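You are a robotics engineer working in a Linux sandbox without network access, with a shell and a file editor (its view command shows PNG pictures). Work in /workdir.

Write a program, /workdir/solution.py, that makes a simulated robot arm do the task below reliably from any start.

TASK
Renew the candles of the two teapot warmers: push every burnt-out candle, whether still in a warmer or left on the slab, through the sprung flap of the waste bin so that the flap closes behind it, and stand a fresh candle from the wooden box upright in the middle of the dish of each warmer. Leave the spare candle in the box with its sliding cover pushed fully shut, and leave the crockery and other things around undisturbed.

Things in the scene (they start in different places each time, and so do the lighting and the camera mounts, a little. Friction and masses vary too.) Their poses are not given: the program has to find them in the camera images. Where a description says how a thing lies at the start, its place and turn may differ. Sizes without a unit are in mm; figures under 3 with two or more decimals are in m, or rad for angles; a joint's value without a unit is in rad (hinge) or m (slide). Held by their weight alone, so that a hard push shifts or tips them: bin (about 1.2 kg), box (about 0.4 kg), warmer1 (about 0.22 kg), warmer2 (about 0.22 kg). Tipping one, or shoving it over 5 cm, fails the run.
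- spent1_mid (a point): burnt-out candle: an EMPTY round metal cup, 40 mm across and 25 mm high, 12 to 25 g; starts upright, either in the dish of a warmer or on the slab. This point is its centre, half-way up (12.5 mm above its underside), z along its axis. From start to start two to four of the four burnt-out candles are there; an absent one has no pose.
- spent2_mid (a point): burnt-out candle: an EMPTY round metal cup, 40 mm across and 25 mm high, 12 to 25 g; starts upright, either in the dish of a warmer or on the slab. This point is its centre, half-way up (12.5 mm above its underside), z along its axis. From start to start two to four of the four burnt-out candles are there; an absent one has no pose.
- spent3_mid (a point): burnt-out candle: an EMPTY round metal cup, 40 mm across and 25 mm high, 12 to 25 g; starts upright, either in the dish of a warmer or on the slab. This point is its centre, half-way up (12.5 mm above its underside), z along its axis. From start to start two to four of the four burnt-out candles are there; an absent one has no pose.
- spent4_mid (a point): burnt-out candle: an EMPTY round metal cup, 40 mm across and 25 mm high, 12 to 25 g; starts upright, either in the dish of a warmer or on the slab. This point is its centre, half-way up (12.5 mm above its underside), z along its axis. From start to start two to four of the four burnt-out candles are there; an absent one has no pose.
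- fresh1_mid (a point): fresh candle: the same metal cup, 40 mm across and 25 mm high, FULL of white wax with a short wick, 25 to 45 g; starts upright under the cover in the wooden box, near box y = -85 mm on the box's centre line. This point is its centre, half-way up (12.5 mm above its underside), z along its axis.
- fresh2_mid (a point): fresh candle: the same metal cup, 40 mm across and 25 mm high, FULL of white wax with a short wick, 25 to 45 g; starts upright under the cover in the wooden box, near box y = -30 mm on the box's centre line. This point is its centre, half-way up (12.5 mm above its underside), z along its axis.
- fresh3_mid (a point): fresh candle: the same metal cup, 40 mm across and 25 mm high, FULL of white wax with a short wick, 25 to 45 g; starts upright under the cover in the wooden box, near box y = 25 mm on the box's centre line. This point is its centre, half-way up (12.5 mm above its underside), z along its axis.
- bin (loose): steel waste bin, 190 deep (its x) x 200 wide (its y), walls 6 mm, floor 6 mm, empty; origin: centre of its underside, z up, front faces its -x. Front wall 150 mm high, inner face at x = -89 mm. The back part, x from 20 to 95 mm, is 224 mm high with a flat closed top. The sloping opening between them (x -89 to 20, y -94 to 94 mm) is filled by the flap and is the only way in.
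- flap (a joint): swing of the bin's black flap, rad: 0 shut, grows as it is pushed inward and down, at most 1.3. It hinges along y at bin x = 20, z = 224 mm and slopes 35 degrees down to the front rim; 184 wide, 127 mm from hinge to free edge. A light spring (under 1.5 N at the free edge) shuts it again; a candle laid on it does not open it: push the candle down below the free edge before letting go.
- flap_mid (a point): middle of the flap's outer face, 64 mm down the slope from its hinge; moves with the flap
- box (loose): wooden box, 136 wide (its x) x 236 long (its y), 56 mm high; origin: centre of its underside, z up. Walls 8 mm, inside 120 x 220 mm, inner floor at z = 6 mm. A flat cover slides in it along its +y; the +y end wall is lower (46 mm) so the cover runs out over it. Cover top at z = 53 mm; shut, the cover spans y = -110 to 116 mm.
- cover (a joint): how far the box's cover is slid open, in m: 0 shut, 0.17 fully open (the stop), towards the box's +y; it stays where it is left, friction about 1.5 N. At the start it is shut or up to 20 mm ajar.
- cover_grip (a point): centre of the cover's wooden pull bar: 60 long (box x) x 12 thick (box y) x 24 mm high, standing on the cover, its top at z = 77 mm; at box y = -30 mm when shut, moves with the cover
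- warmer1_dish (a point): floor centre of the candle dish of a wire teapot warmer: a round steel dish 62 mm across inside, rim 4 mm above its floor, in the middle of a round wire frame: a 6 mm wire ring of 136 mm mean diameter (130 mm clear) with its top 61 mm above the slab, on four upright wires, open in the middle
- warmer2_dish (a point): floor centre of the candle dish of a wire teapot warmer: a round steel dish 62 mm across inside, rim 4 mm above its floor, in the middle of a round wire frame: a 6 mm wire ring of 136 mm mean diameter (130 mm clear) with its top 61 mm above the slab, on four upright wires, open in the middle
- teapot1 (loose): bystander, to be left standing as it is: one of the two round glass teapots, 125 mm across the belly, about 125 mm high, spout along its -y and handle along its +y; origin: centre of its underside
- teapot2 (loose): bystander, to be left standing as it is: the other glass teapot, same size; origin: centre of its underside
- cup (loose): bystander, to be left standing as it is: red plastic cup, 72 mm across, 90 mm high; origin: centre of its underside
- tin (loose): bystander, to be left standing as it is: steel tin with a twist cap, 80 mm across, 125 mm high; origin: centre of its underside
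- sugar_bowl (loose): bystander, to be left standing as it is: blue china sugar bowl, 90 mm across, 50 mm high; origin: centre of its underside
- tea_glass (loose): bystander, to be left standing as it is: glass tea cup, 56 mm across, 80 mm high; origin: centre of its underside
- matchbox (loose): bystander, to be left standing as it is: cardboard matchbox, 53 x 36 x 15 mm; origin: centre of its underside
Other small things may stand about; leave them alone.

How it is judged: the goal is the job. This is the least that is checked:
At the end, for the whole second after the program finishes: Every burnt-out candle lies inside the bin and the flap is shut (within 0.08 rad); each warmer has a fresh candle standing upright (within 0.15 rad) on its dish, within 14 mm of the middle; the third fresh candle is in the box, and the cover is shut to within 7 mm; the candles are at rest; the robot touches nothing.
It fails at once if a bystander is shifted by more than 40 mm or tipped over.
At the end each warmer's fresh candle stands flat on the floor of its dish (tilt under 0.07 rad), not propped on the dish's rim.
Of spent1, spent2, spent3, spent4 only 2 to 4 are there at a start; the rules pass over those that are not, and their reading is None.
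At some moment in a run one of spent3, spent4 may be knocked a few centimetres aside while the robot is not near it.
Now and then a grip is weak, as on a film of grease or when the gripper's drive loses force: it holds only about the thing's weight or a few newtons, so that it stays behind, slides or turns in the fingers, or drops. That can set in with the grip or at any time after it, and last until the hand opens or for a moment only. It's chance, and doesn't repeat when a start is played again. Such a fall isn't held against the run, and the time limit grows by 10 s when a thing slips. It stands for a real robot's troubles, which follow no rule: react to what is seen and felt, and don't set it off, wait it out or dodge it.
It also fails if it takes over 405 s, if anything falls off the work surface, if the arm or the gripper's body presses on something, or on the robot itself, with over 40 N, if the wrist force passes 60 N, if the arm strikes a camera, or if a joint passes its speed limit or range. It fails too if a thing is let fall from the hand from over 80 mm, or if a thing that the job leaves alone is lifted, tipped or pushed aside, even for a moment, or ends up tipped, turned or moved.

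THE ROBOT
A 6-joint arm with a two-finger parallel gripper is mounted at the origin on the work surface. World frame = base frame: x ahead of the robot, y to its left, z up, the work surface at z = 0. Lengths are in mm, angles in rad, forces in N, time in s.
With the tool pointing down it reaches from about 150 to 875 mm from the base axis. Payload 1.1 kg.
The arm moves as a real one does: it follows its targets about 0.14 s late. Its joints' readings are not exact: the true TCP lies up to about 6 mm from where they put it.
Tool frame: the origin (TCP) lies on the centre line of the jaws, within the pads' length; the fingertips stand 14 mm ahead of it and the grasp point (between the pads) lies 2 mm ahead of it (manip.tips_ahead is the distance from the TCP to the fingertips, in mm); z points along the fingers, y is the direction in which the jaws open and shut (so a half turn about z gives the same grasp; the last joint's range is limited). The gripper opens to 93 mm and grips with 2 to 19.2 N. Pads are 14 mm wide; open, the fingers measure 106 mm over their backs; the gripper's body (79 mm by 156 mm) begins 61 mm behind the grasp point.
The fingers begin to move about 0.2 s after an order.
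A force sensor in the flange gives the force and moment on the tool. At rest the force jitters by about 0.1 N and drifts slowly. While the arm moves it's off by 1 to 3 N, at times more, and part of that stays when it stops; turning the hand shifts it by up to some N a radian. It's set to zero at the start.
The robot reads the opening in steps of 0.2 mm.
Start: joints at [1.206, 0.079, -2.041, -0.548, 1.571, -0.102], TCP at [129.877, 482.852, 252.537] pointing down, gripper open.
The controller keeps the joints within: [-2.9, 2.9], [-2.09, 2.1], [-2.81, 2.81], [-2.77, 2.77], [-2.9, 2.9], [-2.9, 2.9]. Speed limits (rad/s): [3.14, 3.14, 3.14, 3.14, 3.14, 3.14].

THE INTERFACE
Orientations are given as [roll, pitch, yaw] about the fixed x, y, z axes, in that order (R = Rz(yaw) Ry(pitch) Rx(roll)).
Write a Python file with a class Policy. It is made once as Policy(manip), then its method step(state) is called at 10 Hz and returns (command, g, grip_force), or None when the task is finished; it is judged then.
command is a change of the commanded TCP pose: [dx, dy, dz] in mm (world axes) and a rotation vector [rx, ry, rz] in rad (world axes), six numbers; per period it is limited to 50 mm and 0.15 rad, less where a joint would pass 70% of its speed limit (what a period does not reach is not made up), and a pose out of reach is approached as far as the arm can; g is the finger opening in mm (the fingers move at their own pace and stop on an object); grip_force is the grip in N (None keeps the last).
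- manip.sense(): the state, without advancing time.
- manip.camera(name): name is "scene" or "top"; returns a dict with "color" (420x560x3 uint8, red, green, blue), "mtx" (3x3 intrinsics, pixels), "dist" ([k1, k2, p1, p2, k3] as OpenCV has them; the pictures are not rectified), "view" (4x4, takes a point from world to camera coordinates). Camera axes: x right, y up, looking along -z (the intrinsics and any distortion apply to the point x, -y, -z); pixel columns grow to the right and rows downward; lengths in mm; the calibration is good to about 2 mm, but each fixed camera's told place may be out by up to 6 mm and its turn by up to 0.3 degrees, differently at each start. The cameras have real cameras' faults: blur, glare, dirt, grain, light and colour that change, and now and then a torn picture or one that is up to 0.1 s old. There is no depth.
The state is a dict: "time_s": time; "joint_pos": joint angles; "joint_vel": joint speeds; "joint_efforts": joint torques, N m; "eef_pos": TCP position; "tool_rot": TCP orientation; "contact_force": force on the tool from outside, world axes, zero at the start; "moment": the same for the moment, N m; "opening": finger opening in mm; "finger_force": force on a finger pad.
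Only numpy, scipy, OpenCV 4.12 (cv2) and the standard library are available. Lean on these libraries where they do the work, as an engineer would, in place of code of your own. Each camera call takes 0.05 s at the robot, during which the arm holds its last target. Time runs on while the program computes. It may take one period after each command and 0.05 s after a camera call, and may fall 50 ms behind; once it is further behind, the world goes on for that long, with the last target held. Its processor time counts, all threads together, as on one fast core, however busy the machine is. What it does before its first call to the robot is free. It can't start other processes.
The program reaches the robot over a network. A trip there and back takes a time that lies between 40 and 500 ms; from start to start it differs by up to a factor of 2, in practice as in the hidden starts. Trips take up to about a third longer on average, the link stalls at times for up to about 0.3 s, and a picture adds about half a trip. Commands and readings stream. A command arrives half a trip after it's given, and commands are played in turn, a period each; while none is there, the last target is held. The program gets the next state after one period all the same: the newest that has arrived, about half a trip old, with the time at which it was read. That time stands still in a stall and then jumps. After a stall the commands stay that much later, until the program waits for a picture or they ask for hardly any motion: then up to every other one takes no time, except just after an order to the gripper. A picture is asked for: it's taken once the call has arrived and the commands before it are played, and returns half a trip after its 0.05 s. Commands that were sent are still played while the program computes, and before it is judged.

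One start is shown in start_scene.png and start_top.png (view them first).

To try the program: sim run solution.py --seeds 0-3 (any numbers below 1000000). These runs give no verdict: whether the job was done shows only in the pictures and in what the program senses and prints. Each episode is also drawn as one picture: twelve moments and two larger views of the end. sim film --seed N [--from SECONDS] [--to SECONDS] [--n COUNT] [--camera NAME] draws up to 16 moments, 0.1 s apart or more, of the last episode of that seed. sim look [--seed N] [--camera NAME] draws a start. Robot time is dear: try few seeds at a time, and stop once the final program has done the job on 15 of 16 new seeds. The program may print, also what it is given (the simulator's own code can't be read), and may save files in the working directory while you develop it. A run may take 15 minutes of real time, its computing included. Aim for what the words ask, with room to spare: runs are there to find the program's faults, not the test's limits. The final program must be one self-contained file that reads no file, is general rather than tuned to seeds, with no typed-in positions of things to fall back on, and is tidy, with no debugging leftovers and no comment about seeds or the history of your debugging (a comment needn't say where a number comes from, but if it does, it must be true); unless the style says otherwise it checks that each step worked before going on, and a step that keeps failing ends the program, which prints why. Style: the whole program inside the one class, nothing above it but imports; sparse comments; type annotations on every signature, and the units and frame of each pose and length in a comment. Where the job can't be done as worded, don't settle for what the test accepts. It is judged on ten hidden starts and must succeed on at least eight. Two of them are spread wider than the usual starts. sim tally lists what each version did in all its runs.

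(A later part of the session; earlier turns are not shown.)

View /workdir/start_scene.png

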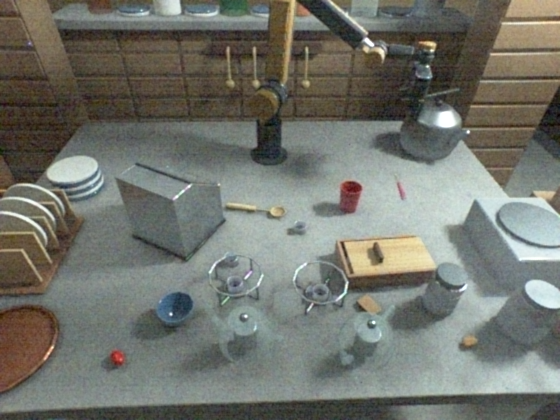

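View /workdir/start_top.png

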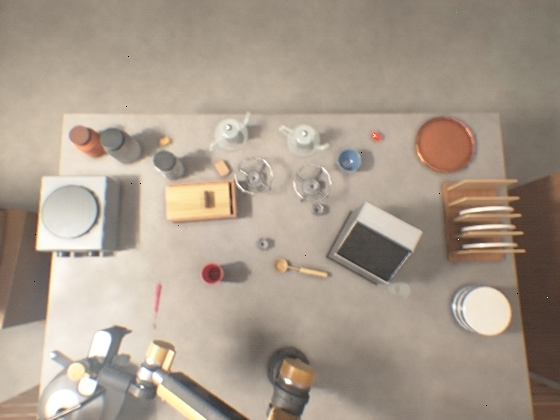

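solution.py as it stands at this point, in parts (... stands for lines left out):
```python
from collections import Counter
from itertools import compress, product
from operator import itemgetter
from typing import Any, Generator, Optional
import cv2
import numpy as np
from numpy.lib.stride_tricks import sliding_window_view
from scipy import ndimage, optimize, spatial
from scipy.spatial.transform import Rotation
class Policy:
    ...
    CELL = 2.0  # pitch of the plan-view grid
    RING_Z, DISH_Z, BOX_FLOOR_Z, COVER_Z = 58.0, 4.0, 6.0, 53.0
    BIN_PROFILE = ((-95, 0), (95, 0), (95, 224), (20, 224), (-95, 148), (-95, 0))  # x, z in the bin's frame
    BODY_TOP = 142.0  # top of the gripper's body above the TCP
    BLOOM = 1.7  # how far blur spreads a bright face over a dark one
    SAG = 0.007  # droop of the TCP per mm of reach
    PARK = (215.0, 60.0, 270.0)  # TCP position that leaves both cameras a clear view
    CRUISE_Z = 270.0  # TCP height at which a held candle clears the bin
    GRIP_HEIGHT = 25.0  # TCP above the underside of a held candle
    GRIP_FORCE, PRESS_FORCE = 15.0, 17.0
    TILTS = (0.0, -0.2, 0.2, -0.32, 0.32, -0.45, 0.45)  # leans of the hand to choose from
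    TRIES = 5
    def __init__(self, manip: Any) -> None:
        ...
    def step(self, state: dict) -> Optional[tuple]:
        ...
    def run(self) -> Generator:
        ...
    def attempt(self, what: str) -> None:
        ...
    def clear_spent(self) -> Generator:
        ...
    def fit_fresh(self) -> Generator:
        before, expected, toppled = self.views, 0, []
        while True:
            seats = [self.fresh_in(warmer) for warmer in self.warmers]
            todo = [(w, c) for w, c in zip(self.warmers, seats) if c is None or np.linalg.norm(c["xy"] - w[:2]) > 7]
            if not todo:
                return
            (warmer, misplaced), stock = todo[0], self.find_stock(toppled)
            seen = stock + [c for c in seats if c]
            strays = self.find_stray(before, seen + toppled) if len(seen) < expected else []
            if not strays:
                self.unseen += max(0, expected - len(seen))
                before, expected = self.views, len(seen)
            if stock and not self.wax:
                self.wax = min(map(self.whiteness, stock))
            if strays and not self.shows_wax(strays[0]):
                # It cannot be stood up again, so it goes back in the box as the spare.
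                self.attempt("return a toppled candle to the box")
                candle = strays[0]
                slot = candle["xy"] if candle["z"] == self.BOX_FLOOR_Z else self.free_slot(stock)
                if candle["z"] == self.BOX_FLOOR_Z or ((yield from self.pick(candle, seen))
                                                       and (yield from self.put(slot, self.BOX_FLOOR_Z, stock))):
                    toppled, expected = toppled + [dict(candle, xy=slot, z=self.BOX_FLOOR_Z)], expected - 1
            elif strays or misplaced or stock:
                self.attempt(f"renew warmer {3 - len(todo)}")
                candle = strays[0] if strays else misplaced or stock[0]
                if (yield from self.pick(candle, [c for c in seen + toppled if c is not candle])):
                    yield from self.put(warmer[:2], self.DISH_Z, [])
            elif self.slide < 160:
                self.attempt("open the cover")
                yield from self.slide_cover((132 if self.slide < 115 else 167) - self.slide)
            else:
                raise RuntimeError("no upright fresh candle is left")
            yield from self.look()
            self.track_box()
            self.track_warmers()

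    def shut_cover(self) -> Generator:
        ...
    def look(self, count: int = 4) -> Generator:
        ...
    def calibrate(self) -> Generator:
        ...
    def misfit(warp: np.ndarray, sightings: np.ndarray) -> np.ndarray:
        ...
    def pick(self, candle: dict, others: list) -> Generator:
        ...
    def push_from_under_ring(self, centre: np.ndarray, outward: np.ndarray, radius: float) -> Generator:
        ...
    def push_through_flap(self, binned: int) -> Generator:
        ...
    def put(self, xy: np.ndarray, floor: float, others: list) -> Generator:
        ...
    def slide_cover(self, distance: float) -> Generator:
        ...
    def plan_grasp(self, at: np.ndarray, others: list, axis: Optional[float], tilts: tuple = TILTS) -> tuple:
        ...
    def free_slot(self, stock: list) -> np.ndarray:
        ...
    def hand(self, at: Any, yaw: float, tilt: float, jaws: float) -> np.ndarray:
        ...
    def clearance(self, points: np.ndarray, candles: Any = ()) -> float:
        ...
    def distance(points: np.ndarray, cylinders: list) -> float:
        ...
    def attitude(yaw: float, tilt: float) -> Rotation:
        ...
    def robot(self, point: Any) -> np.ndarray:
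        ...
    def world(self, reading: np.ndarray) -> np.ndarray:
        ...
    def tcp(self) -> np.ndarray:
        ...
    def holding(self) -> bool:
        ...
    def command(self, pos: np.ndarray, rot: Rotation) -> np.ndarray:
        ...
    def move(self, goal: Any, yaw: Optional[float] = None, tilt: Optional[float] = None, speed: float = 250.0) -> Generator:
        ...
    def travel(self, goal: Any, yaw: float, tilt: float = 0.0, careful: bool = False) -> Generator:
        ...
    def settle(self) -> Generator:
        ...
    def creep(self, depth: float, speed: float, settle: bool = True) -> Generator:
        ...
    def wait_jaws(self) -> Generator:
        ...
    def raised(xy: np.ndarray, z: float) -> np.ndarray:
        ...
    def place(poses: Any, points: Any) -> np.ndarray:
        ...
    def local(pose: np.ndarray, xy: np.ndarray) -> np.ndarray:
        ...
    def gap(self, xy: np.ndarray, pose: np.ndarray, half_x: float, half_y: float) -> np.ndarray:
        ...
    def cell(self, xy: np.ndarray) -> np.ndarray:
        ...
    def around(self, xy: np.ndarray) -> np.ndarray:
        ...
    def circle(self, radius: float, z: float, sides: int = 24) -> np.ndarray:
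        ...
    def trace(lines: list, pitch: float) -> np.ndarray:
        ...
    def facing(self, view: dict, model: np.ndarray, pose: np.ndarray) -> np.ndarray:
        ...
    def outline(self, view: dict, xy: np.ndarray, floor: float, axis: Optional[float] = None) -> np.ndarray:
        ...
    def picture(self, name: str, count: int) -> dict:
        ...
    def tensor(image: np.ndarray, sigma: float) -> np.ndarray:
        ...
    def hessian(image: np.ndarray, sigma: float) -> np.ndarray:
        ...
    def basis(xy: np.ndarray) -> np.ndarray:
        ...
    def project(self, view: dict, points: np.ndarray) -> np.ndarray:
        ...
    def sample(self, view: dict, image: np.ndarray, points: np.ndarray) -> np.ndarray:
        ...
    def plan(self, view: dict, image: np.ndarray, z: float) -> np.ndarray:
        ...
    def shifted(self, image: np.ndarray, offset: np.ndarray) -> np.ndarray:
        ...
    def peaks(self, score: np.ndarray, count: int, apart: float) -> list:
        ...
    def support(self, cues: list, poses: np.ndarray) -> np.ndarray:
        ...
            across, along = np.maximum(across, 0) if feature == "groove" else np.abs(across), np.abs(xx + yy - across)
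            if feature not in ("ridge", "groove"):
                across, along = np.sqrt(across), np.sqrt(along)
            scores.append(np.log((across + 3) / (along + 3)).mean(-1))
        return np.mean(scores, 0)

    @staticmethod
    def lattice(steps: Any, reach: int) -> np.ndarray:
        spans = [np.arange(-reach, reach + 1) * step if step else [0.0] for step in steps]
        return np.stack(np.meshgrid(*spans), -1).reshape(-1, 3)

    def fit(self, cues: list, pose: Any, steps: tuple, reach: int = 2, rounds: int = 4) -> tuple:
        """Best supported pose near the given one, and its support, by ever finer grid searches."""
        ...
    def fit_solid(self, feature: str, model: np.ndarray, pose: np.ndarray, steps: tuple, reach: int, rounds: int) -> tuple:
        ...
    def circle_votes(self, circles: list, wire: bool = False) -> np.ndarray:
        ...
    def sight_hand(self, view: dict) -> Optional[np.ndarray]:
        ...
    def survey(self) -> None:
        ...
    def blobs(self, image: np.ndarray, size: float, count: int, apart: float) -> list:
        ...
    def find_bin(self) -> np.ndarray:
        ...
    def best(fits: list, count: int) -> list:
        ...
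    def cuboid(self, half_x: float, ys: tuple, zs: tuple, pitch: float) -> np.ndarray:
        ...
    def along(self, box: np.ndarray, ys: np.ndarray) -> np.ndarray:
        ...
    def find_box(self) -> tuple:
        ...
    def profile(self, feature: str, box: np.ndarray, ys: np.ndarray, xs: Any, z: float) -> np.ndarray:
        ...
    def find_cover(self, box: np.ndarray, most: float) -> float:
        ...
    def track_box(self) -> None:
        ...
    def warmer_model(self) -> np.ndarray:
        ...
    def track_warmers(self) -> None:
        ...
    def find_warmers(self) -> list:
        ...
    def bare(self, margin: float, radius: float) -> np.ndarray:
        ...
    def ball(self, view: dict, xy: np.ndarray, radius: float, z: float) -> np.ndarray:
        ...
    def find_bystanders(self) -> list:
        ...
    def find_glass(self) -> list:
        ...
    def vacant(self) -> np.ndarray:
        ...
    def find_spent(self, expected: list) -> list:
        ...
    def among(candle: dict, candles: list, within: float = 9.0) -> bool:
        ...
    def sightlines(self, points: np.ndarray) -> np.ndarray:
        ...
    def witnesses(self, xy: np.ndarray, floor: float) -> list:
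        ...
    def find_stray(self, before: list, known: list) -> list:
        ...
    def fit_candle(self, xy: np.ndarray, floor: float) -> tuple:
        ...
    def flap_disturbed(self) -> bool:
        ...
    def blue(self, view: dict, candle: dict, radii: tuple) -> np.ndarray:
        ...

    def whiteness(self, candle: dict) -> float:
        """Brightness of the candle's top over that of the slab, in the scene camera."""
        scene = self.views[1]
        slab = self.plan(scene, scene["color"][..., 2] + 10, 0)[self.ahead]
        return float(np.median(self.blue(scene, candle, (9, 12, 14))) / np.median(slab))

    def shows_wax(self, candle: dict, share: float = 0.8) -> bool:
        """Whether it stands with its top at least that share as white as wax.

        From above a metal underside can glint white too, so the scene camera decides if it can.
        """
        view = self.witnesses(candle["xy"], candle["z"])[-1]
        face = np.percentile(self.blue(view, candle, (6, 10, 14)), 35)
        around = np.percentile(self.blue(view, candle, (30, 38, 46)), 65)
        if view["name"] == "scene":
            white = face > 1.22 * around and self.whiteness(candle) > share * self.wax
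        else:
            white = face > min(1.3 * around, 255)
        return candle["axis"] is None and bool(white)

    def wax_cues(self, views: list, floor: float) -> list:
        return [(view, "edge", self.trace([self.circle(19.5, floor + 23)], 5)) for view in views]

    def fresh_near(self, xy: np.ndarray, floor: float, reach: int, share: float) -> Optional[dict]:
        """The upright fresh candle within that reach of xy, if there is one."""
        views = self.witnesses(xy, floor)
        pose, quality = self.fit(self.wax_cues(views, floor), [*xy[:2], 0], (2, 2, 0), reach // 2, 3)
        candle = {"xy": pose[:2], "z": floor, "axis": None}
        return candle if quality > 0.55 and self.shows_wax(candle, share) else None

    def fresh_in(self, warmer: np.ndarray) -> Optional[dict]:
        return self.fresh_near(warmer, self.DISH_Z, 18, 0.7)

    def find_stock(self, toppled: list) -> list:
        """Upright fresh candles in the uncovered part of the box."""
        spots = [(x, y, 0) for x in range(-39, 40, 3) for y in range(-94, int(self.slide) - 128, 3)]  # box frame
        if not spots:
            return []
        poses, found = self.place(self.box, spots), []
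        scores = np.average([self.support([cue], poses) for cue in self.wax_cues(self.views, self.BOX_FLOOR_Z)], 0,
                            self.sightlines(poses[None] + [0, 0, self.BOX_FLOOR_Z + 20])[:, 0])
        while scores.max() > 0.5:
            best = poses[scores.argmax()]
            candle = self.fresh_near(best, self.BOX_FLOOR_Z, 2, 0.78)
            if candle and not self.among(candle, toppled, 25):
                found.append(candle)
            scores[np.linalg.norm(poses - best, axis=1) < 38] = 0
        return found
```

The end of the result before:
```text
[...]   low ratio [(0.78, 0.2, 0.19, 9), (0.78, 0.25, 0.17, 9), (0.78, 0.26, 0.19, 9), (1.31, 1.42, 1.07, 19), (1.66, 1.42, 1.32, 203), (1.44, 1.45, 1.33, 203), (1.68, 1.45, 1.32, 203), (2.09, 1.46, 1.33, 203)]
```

```bash
cd /workdir && python3 - <<'E'
s=open('solution.py').read()
def rep(a,b):
    global s
    assert s.count(a)==1,(s.count(a),a)
    s=s.replace(a,b)
rep('''    def shows_wax(self, candle: dict, share: float = 0.8) -> bool:
        """Whether it stands with its top at least that share as white as wax.
''','''    def shows_wax(self, candle: dict, contrast: float) -> bool:
        """Whether it stands with its top nearly as white as wax, and brighter by that factor than what is round it.
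''')
rep('face > 1.22 * around and self.whiteness(candle) > share * self.wax','face > contrast * around and self.whiteness(candle) > 0.75 * self.wax')
rep('not self.shows_wax(strays[0]):','not self.shows_wax(strays[0], 1.2):')
rep('reach: int, share: float)','reach: int)')
rep('quality > 0.55 and self.shows_wax(candle, share)','quality > 0.7 and self.shows_wax(candle, 1.08)')
rep('''    def fresh_in(self, warmer: np.ndarray) -> Optional[dict]:
        return self.fresh_near(warmer, self.DISH_Z, 18, 0.7)
''','''    def fresh_in(self, warmer: np.ndarray) -> Optional[dict]:
        return self.fresh_near(warmer, self.DISH_Z, 18)
''')
rep('self.BOX_FLOOR_Z, 2, 0.78)','self.BOX_FLOOR_Z, 2)')
rep('while scores.max() > 0.5:','while scores.max() > 0.6:')
open('solution.py','w').write(s)
E
awk 'length>120{print FILENAME":"FNR": "length}' solution.py; python3 -m pyflakes solution.py; wc -l solution.py; sed -n 1,330p solution.py
```

```text
solution.py:291: 124
solution.py:384: 124
solution.py:596: 123
solution.py:597: 125
solution.py:622: 123
solution.py:623: 126
solution.py:662: 122
solution.py:682: 124
solution.py:725: 121
solution.py:763: 127
solution.py:797: 129
solution.py:804: 121
solution.py:829: 124
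solution.py:905: 122
963 solution.py
from collections import Counter
from itertools import compress, product
from operator import itemgetter
from typing import Any, Generator, Optional

import cv2
import numpy as np
from numpy.lib.stride_tricks import sliding_window_view
from scipy import ndimage, optimize, spatial
from scipy.spatial.transform import Rotation


class Policy:
    """Bins the burnt-out candles and stands a fresh one in each warmer.

    Lengths are in mm, angles in rad, forces in N, speeds in mm/s. Positions are in the world frame
    (x, y of the robot's base, z above the slab) unless a comment names another frame.
    A pose is world [x, y, yaw]. A model is rows of [point, unit tangent] in its thing's own frame.
    """

    CELL = 2.0  # pitch of the plan-view grid
    RING_Z, DISH_Z, BOX_FLOOR_Z, COVER_Z = 58.0, 4.0, 6.0, 53.0
    BIN_PROFILE = ((-95, 0), (95, 0), (95, 224), (20, 224), (-95, 148), (-95, 0))  # x, z in the bin's frame
    BODY_TOP = 142.0  # top of the gripper's body above the TCP
    BLOOM = 1.7  # how far blur spreads a bright face over a dark one
    SAG = 0.007  # droop of the TCP per mm of reach
    PARK = (215.0, 60.0, 270.0)  # TCP position that leaves both cameras a clear view
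    CRUISE_Z = 270.0  # TCP height at which a held candle clears the bin
    GRIP_HEIGHT = 25.0  # TCP above the underside of a held candle
    GRIP_FORCE, PRESS_FORCE = 15.0, 17.0
    TILTS = (0.0, -0.2, 0.2, -0.32, 0.32, -0.45, 0.45)  # leans of the hand to choose from
    TRIES = 5

    def __init__(self, manip: Any) -> None:
        self.manip = manip
        self.script = self.run()
        self.state: dict = {}
        self.pos, self.rot = np.zeros(3), Rotation.identity()  # commanded TCP, as the robot reads it
        self.yaw, self.tilt = 0.0, 0.0  # tool heading, and lean about the jaws' axis
        self.jaws = 93.0
        self.droop = 0.0  # robot's z reading less the true height, at zero reach
        self.warp = {"top": np.zeros((3, 2)), "scene": np.zeros((3, 2))}  # affine xy correction of each camera
        self.grid = np.stack(np.meshgrid(np.arange(930, 30, -self.CELL), np.arange(680, -680, -self.CELL),
                                         indexing="ij"), -1)
        self.ahead = (self.grid[..., 0] > self.PARK[0] + 30) & (np.abs(self.grid[..., 1]) < 570)  # the working area
        self.first: list = []  # [top, scene] views before anything was moved
        self.views: list = []  # the latest [top, scene] views
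        self.bin, self.box, self.warmers = np.zeros(3), np.zeros(3), []  # poses
        self.slide = 0.0  # how far the cover is open, along box y
        self.end_wall = np.zeros(0)  # brightness profile across the box's -y wall
        self.bystanders: list = []  # (xy, radius, height)
        self.suspects: list = []  # the same, for where glass may be
        self.litter = np.zeros(self.grid.shape[:2])  # distance to the nearest small coloured thing
        self.empty: list = []  # supposed candles where the jaws closed on nothing
        self.blocked: list = []  # supposed candles where the fingers met something on the way down
        self.wax = 0.0  # whiteness of the fresh candles as they were first seen
        self.unseen = 0  # candles that went missing and were not found again
        self.attempts: Counter = Counter()

    def step(self, state: dict) -> Optional[tuple]:
        if not self.state:
            self.pos, self.rot = np.array(state["eef_pos"]), Rotation.from_euler("xyz", state["tool_rot"])
            self.yaw = state["tool_rot"][2]
        self.state = state
        try:
            return next(self.script), self.jaws, self.GRIP_FORCE
        except StopIteration:
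            return None
        except RuntimeError as error:
            print(f"Stopped: {error}")
            return None

    # The job

    def run(self) -> Generator:
        yield from self.look(6)
        self.first = self.views
        self.survey()
        yield from self.calibrate()
        self.survey()
        yield from self.clear_spent()
        yield from self.fit_fresh()
        yield from self.shut_cover()
        if self.unseen:
            raise RuntimeError(f"the rest is done, but {self.unseen} candle(s) went missing and were not seen again")
        print("Done: burnt-out candles binned, both warmers renewed, cover shut.")

    def attempt(self, what: str) -> None:
        self.attempts[what] += 1
        if self.attempts[what] > self.TRIES:
            raise RuntimeError(f"could not {what} in {self.TRIES} tries")

    def clear_spent(self) -> Generator:
        binned, before, left = 0, self.views, []
        while True:
            yield from self.look()
            self.track_warmers()
            if self.flap_disturbed():
                self.attempt("clear the flap")
                self.jaws = 0.0
                yield from self.push_through_flap(binned)
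                continue
            candles = self.find_spent(left)
            strays = self.find_stray(before, candles) if len(candles) < len(left) else []
            if not strays:
                before, self.unseen = self.views, max(0, self.unseen + len(left) - len(candles))
            candles = strays + candles
            if not candles:
                return
            self.attempt(f"bin burnt-out candle {binned + 1}")
            left = candles
            if (yield from self.pick(candles[0], candles[1:])) and (yield from self.push_through_flap(binned)):
                binned, left = binned + 1, candles[1:]

    def fit_fresh(self) -> Generator:
        before, expected, toppled = self.views, 0, []
        while True:
            seats = [self.fresh_in(warmer) for warmer in self.warmers]
            todo = [(w, c) for w, c in zip(self.warmers, seats) if c is None or np.linalg.norm(c["xy"] - w[:2]) > 7]
            if not todo:
                return
            (warmer, misplaced), stock = todo[0], self.find_stock(toppled)
            seen = stock + [c for c in seats if c]
            strays = self.find_stray(before, seen + toppled) if len(seen) < expected else []
            if not strays:
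                self.unseen += max(0, expected - len(seen))
                before, expected = self.views, len(seen)
            if stock and not self.wax:
                self.wax = min(map(self.whiteness, stock))
            if strays and not self.shows_wax(strays[0], 1.2):
                # It cannot be stood up again, so it goes back in the box as the spare.
                self.attempt("return a toppled candle to the box")
                candle = strays[0]
                slot = candle["xy"] if candle["z"] == self.BOX_FLOOR_Z else self.free_slot(stock)
                if candle["z"] == self.BOX_FLOOR_Z or ((yield from self.pick(candle, seen))
                                                       and (yield from self.put(slot, self.BOX_FLOOR_Z, stock))):
                    toppled, expected = toppled + [dict(candle, xy=slot, z=self.BOX_FLOOR_Z)], expected - 1
            elif strays or misplaced or stock:
                self.attempt(f"renew warmer {3 - len(todo)}")
                candle = strays[0] if strays else misplaced or stock[0]
                if (yield from self.pick(candle, [c for c in seen + toppled if c is not candle])):
                    yield from self.put(warmer[:2], self.DISH_Z, [])
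            elif self.slide < 160:
                self.attempt("open the cover")
                yield from self.slide_cover((132 if self.slide < 115 else 167) - self.slide)
            else:
                raise RuntimeError("no upright fresh candle is left")
            yield from self.look()
            self.track_box()
            self.track_warmers()

    def shut_cover(self) -> Generator:
        while self.slide > 3:
            self.attempt("shut the cover")
            yield from self.slide_cover(-1.035 * self.slide - 3)
            yield from self.look()
            self.track_box()

    # Skills

    def look(self, count: int = 4) -> Generator:
        yield from self.travel(self.PARK, 0.0)
        yield from self.settle()
        self.views = [self.picture("top", count), self.picture("scene", count - 1)]

    def calibrate(self) -> Generator:
        """Feels the height of the cover, then ties both cameras to the arm by sighting the hand."""
        self.jaws = 0.0
        spot = self.place(self.box, [(0, 70, self.COVER_Z + self.manip.tips_ahead)])[0]
        self.droop = -self.SAG * np.hypot(*spot[:2]) + 2
        yield from self.travel(spot + [0, 0, 40], 0.0)
        yield from self.move(spot + [0, 0, 7], speed=80)
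        if not (yield from self.creep(15, 2.5)):
            raise RuntimeError("did not feel the cover of the box")
        self.droop = self.state["eef_pos"][2] - spot[2] - self.SAG * np.hypot(*spot[:2])
        yield from self.move(spot + [0, 0, 45], speed=100)
        self.jaws = 93.0
        posts = [spot[:2], self.place(self.box, [(0, -100, 0)])[0, :2], np.mean(self.warmers, 0)[:2],
                 self.place(self.bin, [(-220, 130, 0)])[0, :2]]
        sightings = {"top": [], "scene": []}
        for xy in posts:
            while self.gap(xy, self.bin, 95, 100) < 115:
                xy = xy + 0.05 * (xy - self.bin[:2])
            yield from self.travel((*xy, 125 if self.clearance(self.hand((*xy, 125), 0, 0, 93)) > 25 else 170), 0.0)
            yield from self.wait_jaws()
            yield from self.settle()
            for name, found in sightings.items():
                shift = self.sight_hand(self.picture(name, 2))
                if shift is not None:
                    found.append(np.r_[self.basis(xy), shift])
        for name, found in sightings.items():
            if not found:
                raise RuntimeError(f"the {name} camera did not see the hand")
            start = np.r_[np.median(found, 0)[3:], np.zeros(4)]
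            fit = optimize.least_squares(self.misfit, start, loss="cauchy", f_scale=2, args=(np.array(found),))
            self.warp[name] = fit.x.reshape(3, 2)

    @staticmethod
    def misfit(warp: np.ndarray, sightings: np.ndarray) -> np.ndarray:
        """What a correction leaves of the sighted shifts, and a penalty on its slopes."""
        return np.r_[(sightings[:, :3] @ warp.reshape(3, 2) - sightings[:, 3:]).ravel(), 0.7 * warp[2:]]

    def pick(self, candle: dict, others: list) -> Generator:
        """Returns whether the candle came up with the hand."""
        at = np.r_[candle["xy"], candle["z"] + self.GRIP_HEIGHT]
        offset = min((at - [*warmer[:2], at[2]] for warmer in self.warmers), key=np.linalg.norm)
        radius = np.linalg.norm(offset) if candle["z"] <= self.DISH_Z else np.inf  # from the nearest warmer
        if 43 < radius < 78:
            yield from self.push_from_under_ring(at - offset, offset / radius, radius)
            return False
        if self.gap(at[:2], self.bin, 95, 100) < 19:
            aside = at + self.circle(6, 0)
            at = aside[self.gap(aside[:, :2], self.bin, 95, 100).argmax()]
        yaw, tilt, self.jaws = self.plan_grasp(at, others, candle["axis"])
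        rim = self.manip.tips_ahead + (0 if candle["axis"] is None else 15)  # TCP lift that puts the tips at its top
        yield from self.travel(at + [0, 0, 110], yaw, tilt)
        yield from self.move(at + [0, 0, rim + 3], speed=110)
        if (yield from self.creep(8, 4)) or (yield from self.creep(rim - 5, 9, settle=False)):
            self.blocked.append(candle)
            yield from self.move(at + [0, 0, 110], speed=120)
            return False
        self.jaws = 0.0
        yield from self.wait_jaws()
        if not self.holding():
            self.empty.append(candle)
        if 78 <= radius < 98:
            at = at + offset * (98 / radius - 1)
            yield from self.move(at + [0, 0, 5], speed=30)
        yield from self.move(at + [0, 0, 92], speed=110)
        return self.holding()

    def push_from_under_ring(self, centre: np.ndarray, outward: np.ndarray, radius: float) -> Generator:
        """A candle under a warmer's ring would lift the warmer, so it is first pushed out with the shut fingers."""
        start = centre + outward * (radius - 33) + [0, 0, 3]
        yaw, _, _ = self.plan_grasp(centre + outward * 30, [], None, (0.0,))
        self.jaws = 0.0
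        yield from self.travel(start + [0, 0, 100], yaw)
        yield from self.wait_jaws()
        yield from self.move(start + [0, 0, 30], speed=100)
        if not (yield from self.creep(30, 5)):
            yield from self.move(centre + outward * 58 + [0, 0, 3], speed=20)
        yield from self.move(start + [0, 0, 10], speed=60)
        yield from self.move(start + [0, 0, 100], speed=100)

    def push_through_flap(self, binned: int) -> Generator:
        """Returns whether a candle was let go inside the bin. They go to two spots in turn, so as not to stack up."""
        stops = [(-42, 0, self.CRUISE_Z), (-42, 0, 92), ((-52, -26)[binned % 2], 0, 92)]  # TCP in the bin's frame
        above, inside, spot = self.place(self.bin, stops)
        loaded = self.holding()
        yield from self.travel(above, self.bin[2], careful=loaded)
        if loaded and not self.holding():
            return False
        rest = yield from self.settle()
        for command in self.move(inside, speed=55):
            yield command
            if np.linalg.norm(self.state["contact_force"] - rest) > 15:
                if self.tcp()[2] > inside[2] + 25:
                    yield from self.move(above, speed=120)
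                    raise RuntimeError("the hand was blocked on its way into the bin")
                spot[2] = self.tcp()[2] + 3
                break
        yield from self.move(spot, speed=40)
        yield from self.settle()
        loaded = self.holding()
        if loaded:
            self.jaws = 62.0
            yield from self.wait_jaws()
        yield from self.move(above, speed=130)
        return loaded

    def put(self, xy: np.ndarray, floor: float, others: list) -> Generator:
        """Returns whether the candle was still held when it was set down."""
        at = np.r_[xy, floor + self.GRIP_HEIGHT]
        yaw, _, _ = self.plan_grasp(at, others, None, (self.tilt,))
        yield from self.travel(at + [0, 0, 80], yaw, self.tilt, careful=True)
        for height, speed in ((32, 80), (12, 40)):  # in stages, so that emptied fingers stop above a dropped candle
            if self.holding():
                yield from self.move(at + [0, 0, height], speed=speed)
                yield from self.settle()
        if not self.holding():
            return False
        if (yield from self.creep(self.tcp()[2] - at[2] + 3, 5, settle=False)):
            yield from self.move(self.tcp() + [0, 0, 0.5])
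        held, self.jaws = self.holding(), 54.0
        yield from self.wait_jaws()
        yield from self.move(at + [0, 0, 80], speed=90)
        return held

    def slide_cover(self, distance: float) -> Generator:
        """Moves the cover along box y. Pressing on it keeps the light box from sliding along with it."""
        start, ahead = self.place(self.box, [(0, self.slide + y, self.COVER_Z + self.manip.tips_ahead) for y in (-68, -67)])
        self.jaws = 0.0
        yield from self.travel(start + [0, 0, 50], self.box[2])
        yield from self.wait_jaws()
        yield from self.move(start + [0, 0, 3], speed=80)
        rest = yield from self.settle()
        if not (yield from self.creep(8, 2.5, settle=False)):
            raise RuntimeError("did not feel the cover of the box")
        done, slope = 0.0, self.robot(ahead) - self.robot(start)
        for tick in range(300):
            press = self.state["contact_force"][2] - rest[2]
            stride = min(abs(distance) - done, 3.0, 0.5 + 0.15 * (abs(distance) - done)) if tick > 7 else 0.0
            done += stride
            lift = np.clip(0.008 * (press - self.PRESS_FORCE), -0.15, 0.3)
            yield self.command(self.pos + np.sign(distance) * stride * slope + [0, 0, lift], self.rot)
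            if done >= abs(distance):
                break
        yield from [np.zeros(6)] * 3
        yield from self.move(self.world(self.pos) + [0, 0, 55], speed=80)

    def plan_grasp(self, at: np.ndarray, others: list, axis: Optional[float], tilts: tuple = TILTS) -> tuple:
        """Yaw, tilt and opening with the most room round the hand. axis is the heading of a candle on its side."""
        bearing, options = np.arctan2(at[1], at[0]), []
        for yaw, tilt, jaws in product(bearing + np.arange(-26, 27) * 0.1, tilts, (66.0, 54.0)):
            points = self.hand(at, yaw, tilt, jaws)
            room, doubt = self.clearance(points, others), self.distance(points, self.suspects)
            askew = 0.0 if axis is None else abs(np.sin(yaw - axis))
            merit = 2 * min(room, 6) + min(room, 18) / 2 + np.clip(doubt, -15, 20) / 4 + jaws / 4
            cost = 25 * abs(tilt) + 12 * askew + 0.4 * abs(yaw - self.yaw)
            options.append((merit - cost, room, yaw, tilt, jaws))
        _, room, *grasp = max(options)
        if room < -2:
            raise RuntimeError(f"no room for the hand at {np.round(at[:2])}")
        return tuple(grasp)

    def free_slot(self, stock: list) -> np.ndarray:
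        """World xy of the roomiest place on the uncovered centre line of the box."""
        spots = self.place(self.box, [(0, y, 0) for y in range(-80, int(self.slide) - 140, 5)])[:, :2]
        room = np.min([np.linalg.norm(spots - c["xy"], axis=1) for c in stock] + [np.full(len(spots), 60)], 0)
        return spots[room.argmax()]
```

```bash
cd /workdir && sed -n '330,345p;380,388p;590,965p' solution.py
```

```text
        return spots[room.argmax()]

    def hand(self, at: Any, yaw: float, tilt: float, jaws: float) -> np.ndarray:
        """World points on the fingers, the space they close through, the body and the wrist camera."""
        fingers = [(x, side * (jaws / 2 + y), z) for x in (-7, 7) for side in (-1, 1)
                   for y, z in ((0, 14), (7, 14), (9, -20), (13, -58))]  # tool frame
        between = [(x, y * jaws, z) for x in (-7, 7) for y in np.linspace(-0.4, 0.4, 9) for z in (14, -25)]
        rim = [(x, y) for x in (-23, 23) for y in range(-70, 71, 20)] + [(x, y) for x in (-10, 10) for y in (-78, 78)]
        body = [(x, y, z) for x, y in rim for z in (-59, -self.BODY_TOP)]
        camera = [(-57, y, z) for y in (-22, 0, 22) for z in (-72, -115)]
        return self.attitude(yaw, tilt).apply(fingers + between + body + camera) + at

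    def clearance(self, points: np.ndarray, candles: Any = ()) -> float:
        """Least distance from the points to anything that stands on the slab."""
        xy, z = points[:, :2], points[:, 2]
        cover, bar = (np.r_[self.place(self.box, [(0, y + self.slide, 0)])[0, :2], self.box[2]] for y in (3, -30))
        change = np.r_[pos - self.pos, (rot * self.rot.inv()).as_rotvec()]
        self.pos, self.rot = pos, rot
        return change

    def move(self, goal: Any, yaw: Optional[float] = None, tilt: Optional[float] = None, speed: float = 250.0) -> Generator:
        """Straight, smoothly started and stopped move of the TCP at the given mean speed."""
        start = np.r_[self.pos, self.yaw, self.tilt]
        change = np.r_[self.robot(goal), self.yaw if yaw is None else yaw, self.tilt if tilt is None else tilt] - start
        swing = np.arctan2(goal[1], goal[0]) - np.arctan2(start[1], start[0])
        for level in range(rounds):
            trials = pose + self.lattice(steps, 2 if level else reach) / 2 ** level
            scores = self.support(cues, trials)
            pose = trials[scores.argmax()]
        return pose, float(scores.max())

    def fit_solid(self, feature: str, model: np.ndarray, pose: np.ndarray, steps: tuple, reach: int, rounds: int) -> tuple:
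        return self.fit([(view, feature, self.facing(view, model, pose)) for view in self.views], pose, steps, reach, rounds)

    def circle_votes(self, circles: list, wire: bool = False) -> np.ndarray:
        """Plan image of the evidence in both cameras for concentric (radius, height) circles."""
        total = 0
        for view in self.views:
            votes = 0
            for radius, z in circles:
                flat = self.plan(view, view["grey"], z)
                field = self.hessian(flat, 2.0) * 2 if wire else cv2.GaussianBlur(self.tensor(flat, 1.3), (0, 0), 1)
                xx, xy, yy = np.moveaxis(field, -1, 0)
                for s, c, _ in self.circle(1, 0)[:12].tolist():
                    across = xx * c * c + 2 * xy * c * s + yy * s * s
                    line = np.clip(np.log((np.abs(across) + 0.25) / (np.abs(xx + yy - across) + 0.25)) / 2, -1, 1.2)
                    votes += sum(self.shifted(line, side * radius * np.array([s, c])) for side in (-1, 1))
            total += cv2.dilate(votes, np.ones((9, 7) if wire else (5, 5))) / (48 * len(circles))
        return cv2.GaussianBlur(total, (0, 0), 1.5)

    # Finding things

    def sight_hand(self, view: dict) -> Optional[np.ndarray]:
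        """Where the camera puts the hand less where it is, in xy: by its body from above, else by its fingers."""
        tcp = self.tcp()
        if view["name"] == "top":
            z = tcp[2] + self.BODY_TOP
            end = np.r_[[[22, 30, z]], self.circle(22, z, 16)[:9] + [0, 56, 0], [[-22, 30, z]]]  # world axes, from the TCP
            pose, quality = self.fit([(view, "groove", self.trace([end, end * [1, -1, 1]], 5))], [*tcp[:2], 0], (2, 2, 0), 11)
            return pose[:2] - tcp[:2] if quality > 0.7 else None
        ratio = (view["grey"] + 1) / (self.first[1]["grey"] + 1)
        dark = 1 - np.clip(ratio / np.median(ratio), 0, 1)
        trials, side = self.lattice((0.5, 0.5, 0), 50), self.state["opening"] / 2 + 3.3
        shades = []
        for x, heights in ((6, range(1, 9, 2)), (6, range(-7, 0, 2)), (0, range(8, 44, 3))):  # from the fingertips
            points = [(x, y, z - self.manip.tips_ahead) for y in (-side, side) for z in heights]
            shades.append(self.sample(view, dark, self.place(trials, points) + tcp).mean(1))
        score = shades[0] - shades[1] + shades[2]
        return trials[score.argmax(), :2] if score.max() > 0.65 else None

    def survey(self) -> None:
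        self.bin = self.find_bin()
        self.box, self.slide = self.find_box()
        self.warmers = self.find_warmers()
        top, scene = self.views
        chroma, wood = self.plan(top, top["chroma"], 12), self.plan(scene, scene["wood"], 12)
        coloured = ((chroma > 0.15) | (chroma > 0.06) & (wood > 0.3)) & (self.gap(self.grid, self.box, 84, 145) > 0)
        self.litter = ndimage.distance_transform_edt(~ndimage.binary_opening(coloured, iterations=2)) * self.CELL
        self.bystanders = self.find_bystanders()
        spouts = [(xy, 110, 105) for xy, radius, _ in self.bystanders if radius > 60]
        self.suspects = spouts + self.find_glass()

    def blobs(self, image: np.ndarray, size: float, count: int, apart: float) -> list:
        score = cv2.GaussianBlur(image, (0, 0), size / self.CELL)
        score[(self.around(np.zeros(2)) > 800) | (self.grid[..., 0] < self.PARK[0] + 70) | ~self.ahead] = -1e9
        return [xy for xy, value in self.peaks(score, count, apart) if value > -1e9]

    def find_bin(self) -> np.ndarray:
        """Tries the darkest patches first, then the whole slab, as the black flap can shine."""
        sides = [[(x, y, z) for x, z in self.BIN_PROFILE] for y in (-100, 100)]
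        model = self.trace(sides + [[(x, -100, z), (x, 100, z)] for x, z in self.BIN_PROFILE[1:]], 10)
        dark = self.plan(self.views[0], -self.views[0]["grey"], 187)
        for count, apart in ((3, 200), (60, 90)):
            starts = [np.r_[self.place([*xy, yaw], [(35, 0, 0)])[0, :2], yaw]
                      for xy in self.blobs(dark, 40, count, apart) for yaw in np.arange(-12, 12) * np.pi / 12]
            fits = [self.fit_solid("coarse", model[::3], pose, (12, 12, 0), 4, 1) for pose in starts]
            fits = [self.fit_solid("coarse", model, pose, (6, 6, 0.06), 2, 2) for pose, _ in self.best(fits, count + 1)]
            pose, quality = self.best([self.fit_solid("edge", model, pose, (3, 3, 0.02), 2, 4) for pose, _ in fits], 1)[0]
            if quality > 0.62:
                return pose
        raise RuntimeError("the bin was not found")

    @staticmethod
    def best(fits: list, count: int) -> list:
        """The (result, score) pairs with the highest scores, best first."""
        return sorted(fits, key=itemgetter(1), reverse=True)[:count]

    def cuboid(self, half_x: float, ys: tuple, zs: tuple, pitch: float) -> np.ndarray:
        corners = [(ys[i], zs[j]) for i, j in ((0, 0), (1, 0), (1, 1), (0, 1), (0, 0))]
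        sides = [[(x, y, z) for y, z in corners] for x in (-half_x, half_x)]
        return self.trace(sides + [[(-half_x, y, z), (half_x, y, z)] for y, z in corners[1:]], pitch)

    def along(self, box: np.ndarray, ys: np.ndarray) -> np.ndarray:
        """Poses of the box shifted along its own y."""
        return self.raised(self.place(box, np.outer(ys, [0, 1, 0]))[:, :2], box[2])

    def find_box(self) -> tuple:
        """Pose of the box and slide of its cover. The wooden outline gives its axis, the pull bar and the ends the rest."""
        model, bar = self.cuboid(68, (-118, 118), (0, 56), 8), self.cuboid(30, (-36, -24), (self.COVER_Z, 77), 4)
        wood = sum(np.minimum(self.plan(view, view["wood"], 45), 0.2) for view in self.views)
        starts = [np.r_[xy, yaw] for xy in self.blobs(wood, 60, 2, 200) for yaw in np.arange(-9, 9) * np.pi / 18]
        fits = self.best([self.fit_solid("tint", model[::2], pose, (6, 6, 0), 4, 1) for pose in starts], 3)
        axis = self.best([self.fit_solid("tint", model, pose, (4, 4, 0.04), 2, 4) for pose, _ in fits], 1)[0][0]
        ends = self.trace([[(-55, y, self.COVER_Z), (55, y, self.COVER_Z)] for y in (-112, 118)], 4)
        ys, options = np.arange(-90, 91), []
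        for pose in (axis, axis + [0, 0, np.pi]):
            poses, cover = self.along(pose, ys), 0
            for view in self.views:
                bars = [self.support([(view, "edge", self.facing(view, bar, pose) + [[x, 0, 0], [0, 0, 0]])], poses)
                        for x in (-4, 0, 4)]
                edges = self.support([(view, feature, ends) for feature in ("tint", "edge")], poses)
                cover += ndimage.maximum_filter1d(np.max(bars, 0) + 0.7 * edges, 5)
            wood = np.min([self.profile("wood", pose, ys - 119, range(-36, 37, 12), z) for z in (5, 56)], 0)
            wood = np.minimum(wood / (np.percentile(wood, 70) + 0.01), 1)
            wall = 2 * (np.roll(wood, -5) - np.roll(wood, 5))  # the colour begins at the -y end
            scores = wall[:-22, None] + sliding_window_view(cover, 23)  # by shift and slide
            options.append((poses[scores.max(1).argmax()], scores.max()))
        pose, quality = self.best(options, 1)[0]
        if quality < 1.5:
            raise RuntimeError("the box was not found")
        return pose, self.find_cover(pose, 28)

    def profile(self, feature: str, box: np.ndarray, ys: np.ndarray, xs: Any, z: float) -> np.ndarray:
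        """A feature image along box y, averaged over box x and both cameras."""
        points = self.place(box, [(x, y, z) for y in ys for x in xs]).reshape(len(ys), -1, 3)
        return np.mean([self.sample(view, view[feature], points).mean(1) for view in self.views], 0)

    def find_cover(self, box: np.ndarray, most: float) -> float:
        """Slide of the cover, from its dark bar and its far end."""
        slides, across = np.arange(-12, most, 0.5), range(-24, 25, 6)
        lines = self.trace([[(-55, 116 + self.BLOOM, 53), (55, 116 + self.BLOOM, 53)]], 4)
        bar, beyond = (self.profile("log", box, slides + y - self.BLOOM, across, 77) for y in (-28, -20))
        beside = np.max([self.profile("log", box, slides - 30, (x, x + 5), self.COVER_Z) for x in (-52, 46)], 0)
        board = self.profile("log", box, slides + 10, across, self.COVER_Z)
        score = 2 * (np.minimum(beyond, beside + 0.1) - bar) - np.abs(beside - board)
        score += self.support([(view, "edge", lines) for view in self.views], self.along(box, slides)) / 3
        return float(slides[score.argmax()])

    def track_box(self) -> None:
        """Follows the box along its y by the end wall that the cover shuts against, and measures the slide."""
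        shifts, beside, outside = np.arange(-20, 20.5, 0.5), [-50, -44, -38, -32, 32, 38, 44], np.arange(-140, -113, 0.5)
        ends = np.array([self.profile("log", self.box, outside + shift, beside, 56) for shift in shifts])
        if self.find_cover(self.box, 185) > 40:
            rim, inside = (self.profile("log", self.box, shifts + y + self.BLOOM, beside, 56) for y in (-112, -108))
            best = ((rim - inside) * self.profile("wood", self.box, shifts - 116, beside, 56)).argmax()
            self.end_wall = ends[best]
        else:
            best = np.std(ends - self.end_wall, axis=1).argmin() if len(self.end_wall) else np.abs(shifts).argmin()
        self.box = self.along(self.box, shifts)[best]
        self.slide = self.find_cover(self.box, 185)

    def warmer_model(self) -> np.ndarray:
        ring = self.circle(68, self.RING_Z, 12)
        legs = [[p * [1, 1, 0.85], p * [1, 1, 0.05], p * [0.55, 0.55, 0.05]] for p in ring[:12:3]]
        return self.trace([ring, *legs], 6)

    def track_warmers(self) -> None:
        cues = [(view, "ridge", self.warmer_model()) for view in self.views]
        if self.support(cues[1:], np.array(self.warmers)).min() < 0.45:
            self.warmers = self.find_warmers()
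        else:
            self.warmers = [self.fit(cues, pose, (0.8, 0.8, 0.01), 2, 2)[0] for pose in self.warmers]

    def find_warmers(self) -> list:
        model, scene = self.warmer_model(), self.views[1]
        ring = model[model[:, 0, 2] == self.RING_Z]
        votes = self.circle_votes([(67, self.RING_Z)], wire=True)
        votes[~(self.ahead & self.bare(55, 0))] = -1e9
        fits = []
        for xy, vote in self.peaks(votes, 6, 100):
            pose = self.fit([(scene, "ridge", ring)], [*xy, 0], (3, 3, 0), 6, 2)[0]
            turned = [self.fit([(scene, "ridge", model)], [*pose[:2], yaw], (2, 2, 0.04), 2, 2)
                      for yaw in np.arange(-4, 5) * np.pi / 18]
            pose, quality = self.best(turned, 1)[0]
            fits.append((pose, quality + vote))
        fits = self.best(fits, 2)
        if fits[-1][1] < 0.8:
            raise RuntimeError("two warmers were not found")
        return [self.fit([(view, "ridge", model) for view in self.views], pose, (0.8, 0.8, 0.01), 2, 2)[0] for pose, _ in fits]

    def bare(self, margin: float, radius: float) -> np.ndarray:
        """Plan mask of the slab beyond a margin round the bin and the box, and a radius round the warmers."""
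        masks = [self.gap(self.grid, self.box, 68, 118) > margin, self.gap(self.grid, self.bin, 95, 100) > margin]
        return np.all(masks + [self.around(warmer) >= radius for warmer in self.warmers], 0)

    def ball(self, view: dict, xy: np.ndarray, radius: float, z: float) -> np.ndarray:
        """Model of the silhouette of a sphere centred at that height."""
        towards = Rotation.align_vectors([view["eye"] - [*xy, z]], [[0, 0, 1]])[0]
        return self.trace([towards.apply(self.circle(radius, 0)) + [0, 0, z]], 6)

    def find_bystanders(self) -> list:
        """The tall round things: the teapots by their lids, knobs and bellies, the tin and the cup by their rims."""
        (top, scene), found, fits = self.views, [], []
        free = self.bare(20, 90) & (self.grid[..., 0] > self.PARK[0] - 40) & (np.abs(self.grid[..., 1]) < 570)
        for xy, vote in self.peaks(np.where(free, self.circle_votes([(27, 96), (11, 119)]), -1), 12, 90):
            cues = [(scene, "faint", self.ball(scene, xy, *size)) for size in ((62, 52), (11, 119))]
            pose, quality = self.fit(cues, [*xy, 0], (2.5, 2.5, 0), 6, 2)
            fits.append(((xy + pose[:2]) / 2, quality + vote))
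        for xy in [xy for xy, quality in self.best(fits, 2) if quality > 1.2]:
            found += [(xy, 64, 85), (xy, 48, 110), (xy, 20, 130)]
            free &= self.around(xy) > 95
        coloured = cv2.blur(self.plan(top, top["chroma"], 85), (21, 21)) > 0.2
        for radius, height, allowed in ((38, 122, ~coloured), (36, 90, coloured)):
            xy, vote = self.peaks(np.where(free & allowed, self.circle_votes([(radius, height)]), -1), 1, 1)[0]
            if vote > 0.5:
                found.append((xy, radius + 3, height + 3))
                free &= self.around(xy) > 70
        return found

    def find_glass(self) -> list:
        """The likeliest places of the tea glass, which shows only as a faint, slightly cyan disc."""
        flat = self.plan(self.views[0], self.views[0]["color"], 70)
        xx, xy, yy = np.moveaxis(cv2.GaussianBlur(sum(self.tensor(flat[..., i], 1.8) for i in range(3)) / 3, (0, 0), 1.5), -1, 0)
        energy, votes = xx + yy, 0
        for c, s, _ in self.circle(1, 0)[:12].tolist():
            line = (2 * (xx * s * s + 2 * xy * c * s + yy * c * c) - energy) / (energy + np.median(energy) + 1e-3)
            votes += sum(self.shifted(line, side * np.array([c, s])) for side in (-28, 28)) / 24
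        cyan = cv2.GaussianBlur(np.log(np.maximum(flat, 0) + 10) @ np.float32([-1, 0.5, 0.5]), (0, 0), 4)
        tint = np.sort([cyan - self.shifted(cyan, p) for p in self.circle(42, 0, 12)[1:]], 0)[3]
        score = votes + 15 * np.clip(tint, -0.01, 0.012) - 0.2 * np.maximum(cv2.blur(np.sqrt(energy), (19, 19)) - 1.5, 0)
        free = self.ahead & self.vacant() & self.bare(28, 95) & (self.litter > 25)
        return [(xy, 31, 80) for xy, value in self.peaks(np.where(free, score, -1), 4, 60) if value > 0.35]

    def vacant(self) -> np.ndarray:
        """Plan mask of the places within reach where a candle could be."""
        free = np.abs(self.around(np.zeros(2)) - 510) < 330
        return free & np.all([self.around(xy) > radius + 15 for xy, radius, _ in self.bystanders], 0)

    def find_spent(self, expected: list) -> list:
        """Upright burnt-out candles, known by the black wick stub.

        A candle is its xy, the z it rests on, and the heading of its axis if it lies on its side.
        """
        top = self.views[0]
        grey = self.plan(top, cv2.GaussianBlur(top["grey"], (0, 0), 0.7), 7)
        wick = np.sort([self.shifted(grey, p) for p in self.circle(11, 0, 12)[1:]], 0)[:4].mean(0) - grey
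        spot, options, found = [(top, "edge", self.trace([self.circle(6, 7, 12)], 3))], [], []
        free = self.ahead & self.vacant() & self.bare(15, 80)
        for xy, depth in self.peaks(np.where(free, wick, 0), 26, 30):
            pose, roundness = self.fit(spot, [*xy, 0], (1, 1, 0), 2, 2)
            shapes = [self.fit([(v, "edge", self.outline(v, xy, 0))], pose, (1.5, 1.5, 0), 3, 1)[1] for v in self.views]
            centre, floor, slab = (np.median(self.sample(top, top["grey"], self.place([pose], self.circle(radius, 7))))
                                   for radius in (0.1, 8, 30))
            candle = {"xy": pose[:2], "z": 0.0, "axis": None}
            score = roundness + sum(shapes) + min((floor - centre) / max(slab - centre, 1), 0.7) + 0.05 * min(depth - 13, 0)
            cluttered = self.litter[tuple(self.cell(xy))] < 14 or any(
                np.linalg.norm(at - xy) < 120 for at, radius, _ in self.bystanders if radius > 60)
            score += 0.4 * self.among(candle, expected) - 0.4 * cluttered
            if score > 2.2 and max(shapes) > 0.3 and not self.among(candle, self.empty):
                options.append((candle, score))
        for candle, _ in self.best(options, 4):
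            if not self.among(candle, found, 37):
                found.append(candle)
        for warmer in self.warmers:
            xy, depth = self.peaks(np.where(self.around(warmer) < 18, wick, 0), 1, 1)[0]
            if depth > 6:
                found.append({"xy": self.fit(spot, [*xy, 0], (1, 1, 0), 2, 2)[0][:2], "z": self.DISH_Z, "axis": None})
        return found

    @staticmethod
    def among(candle: dict, candles: list, within: float = 9.0) -> bool:
        return any(np.linalg.norm(other["xy"] - candle["xy"]) < within for other in candles)

    def sightlines(self, points: np.ndarray) -> np.ndarray:
        """Which of the [top, scene] cameras to trust for a sheet of world points, as tall things may hide them."""
        solids = [self.place(self.bin, [(x, y, z) for x, z in self.BIN_PROFILE for y in (-100, 100)])]
        solids += [np.r_[self.circle(radius + 6, 0), self.circle(radius + 6, height)] + [*xy, 0]
                   for xy, radius, height in self.bystanders]
        sees = []
        for view in self.views:
            clear = np.ones_like(view["grey"])
            for solid in solids:
                cv2.fillConvexPoly(clear, cv2.convexHull(self.project(view, solid).round().astype(np.int32)), 0)
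            sees.append(self.sample(view, clear, points) > 0.5)
        return np.array(sees) | ~np.any(sees, 0)

    def witnesses(self, xy: np.ndarray, floor: float) -> list:
        """The views that show a candle at that place."""
        return list(compress(self.views, self.sightlines(np.array([[[*xy[:2], floor + 20]]])).flat))

    def find_stray(self, before: list, known: list) -> list:
        """The candle, in any attitude, that best explains a change since the earlier views, if there is one."""
        in_box, in_bin = self.local(self.box, self.grid), self.local(self.bin, self.grid)
        cover = (np.abs(in_box[..., 0]) < 68) & (np.abs(in_box[..., 1] - self.slide - 3) < 113)
        surfaces = ((0.0, self.bare(5, 0) & ~cover), (self.COVER_Z, cover),
                    (self.BOX_FLOOR_Z, (self.gap(self.grid, self.box, 48, 98) < 0) & ~cover),
                    (224.0, (self.gap(self.grid, self.bin, 95, 100) < 0) & (in_bin[..., 0] > 20)))
        free = self.vacant() & np.all([self.around(c["xy"]) > 30 for c in known], 0)
        ratios, changes, options = [], [], []
        for now, then in zip(self.views, before):
            ratio = cv2.GaussianBlur(now["log"] - then["log"], (0, 0), 1)
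            ratios.append(ratio - cv2.blur(ratio, (51, 51)))
            changes.append(np.minimum(np.abs(ratios[-1]), 0.25))
        for floor, mask in surfaces:
            top, scene = (cv2.GaussianBlur(self.plan(v, c, floor + 15), (0, 0), 6) for v, c in zip(self.views, changes))
            top, scene = np.where(self.sightlines(self.raised(self.grid, floor + 20)), [top, scene], [scene, top])
            change = np.where(free & mask, np.sqrt(np.maximum(top * (scene + 0.02), 0)), 0)
            for xy in [xy for xy, amount in self.peaks(change, 4, 30) if amount > 0.04]:
                on_dish = floor == 0 and any(np.linalg.norm(w[:2] - xy) < 50 for w in self.warmers)
                quality, candle = self.fit_candle(xy, self.DISH_Z if on_dish else floor)
                face = np.vstack([self.circle(r, floor + 20) for r in (5, 12)]) + [*candle["xy"], 0]
                if floor == 0 and self.sample(self.views[0], ratios[0], face[None]).max() < -0.1:
                    quality -= 0.25  # darker all over, like a shadow
                amount = change[tuple(np.clip(self.cell(candle["xy"]), 0, np.array(change.shape) - 1))]
                quality -= 0.25 * sum(self.among(candle, [tried]) for tried in self.empty + self.blocked)
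                if quality > 0.46 and amount > 0.04:
                    options.append((candle, quality + 2 * amount))
        return [candle for candle, _ in self.best(options, 1)]

    def fit_candle(self, xy: np.ndarray, floor: float) -> tuple:
        """Support and description of the standing or lying candle that fits best near xy."""
        fits, views = [], self.witnesses(xy, floor)
        for axis in [None, *np.arange(12) * np.pi / 12]:
            cues = [(view, "edge", self.outline(view, xy, floor, axis)) for view in views]
            pose, quality = self.fit(cues[:1] + cues, [*xy, 0], (3, 3, 0), 7, 3)
            fits.append((quality + 0.07 * (axis is None), {"xy": pose[:2], "z": floor, "axis": axis}))
        return max(fits, key=itemgetter(0))

    def flap_disturbed(self) -> bool:
        """Whether the flap looks unlike it did at the start: ajar, or with a candle on it."""
        points = self.place(self.bin, [(x, y, 224 + 0.7 * (x - 20)) for x in range(-76, 5, 4) for y in range(-80, 81, 4)])
        now, then = (cv2.GaussianBlur(self.sample(v, v["grey"], points.reshape(21, 41, 3)), (0, 0), 2) + 20
                     for v in (self.views[0], self.first[0]))
        change = np.log(now / then)
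        return bool(np.abs(change - np.median(change)).max() > 0.2)

    def blue(self, view: dict, candle: dict, radii: tuple) -> np.ndarray:
        """Blue level on circles about the candle's top."""
        points = np.array([self.circle(radius, candle["z"] + 23) for radius in radii]) + [*candle["xy"], 0]
        return self.sample(view, view["color"][..., 2] + 10, points)

    def whiteness(self, candle: dict) -> float:
        """Brightness of the candle's top over that of the slab, in the scene camera."""
        scene = self.views[1]
        slab = self.plan(scene, scene["color"][..., 2] + 10, 0)[self.ahead]
        return float(np.median(self.blue(scene, candle, (9, 12, 14))) / np.median(slab))

    def shows_wax(self, candle: dict, contrast: float) -> bool:
        """Whether it stands with its top nearly as white as wax, and brighter by that factor than what is round it.

        From above a metal underside can glint white too, so the scene camera decides if it can.
        """
        view = self.witnesses(candle["xy"], candle["z"])[-1]
        face = np.percentile(self.blue(view, candle, (6, 10, 14)), 35)
        around = np.percentile(self.blue(view, candle, (30, 38, 46)), 65)
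        if view["name"] == "scene":
            white = face > contrast * around and self.whiteness(candle) > 0.75 * self.wax
        else:
            white = face > min(1.3 * around, 255)
        return candle["axis"] is None and bool(white)

    def wax_cues(self, views: list, floor: float) -> list:
        return [(view, "edge", self.trace([self.circle(19.5, floor + 23)], 5)) for view in views]

    def fresh_near(self, xy: np.ndarray, floor: float, reach: int) -> Optional[dict]:
        """The upright fresh candle within that reach of xy, if there is one."""
        views = self.witnesses(xy, floor)
        pose, quality = self.fit(self.wax_cues(views, floor), [*xy[:2], 0], (2, 2, 0), reach // 2, 3)
        candle = {"xy": pose[:2], "z": floor, "axis": None}
        return candle if quality > 0.7 and self.shows_wax(candle, 1.08) else None

    def fresh_in(self, warmer: np.ndarray) -> Optional[dict]:
        return self.fresh_near(warmer, self.DISH_Z, 18)

    def find_stock(self, toppled: list) -> list:
        """Upright fresh candles in the uncovered part of the box."""
        spots = [(x, y, 0) for x in range(-39, 40, 3) for y in range(-94, int(self.slide) - 128, 3)]  # box frame
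        if not spots:
            return []
        poses, found = self.place(self.box, spots), []
        scores = np.average([self.support([cue], poses) for cue in self.wax_cues(self.views, self.BOX_FLOOR_Z)], 0,
                            self.sightlines(poses[None] + [0, 0, self.BOX_FLOOR_Z + 20])[:, 0])
        while scores.max() > 0.6:
            best = poses[scores.argmax()]
            candle = self.fresh_near(best, self.BOX_FLOOR_Z, 2)
            if candle and not self.among(candle, toppled, 25):
                found.append(candle)
            scores[np.linalg.norm(poses - best, axis=1) < 38] = 0
        return found
```

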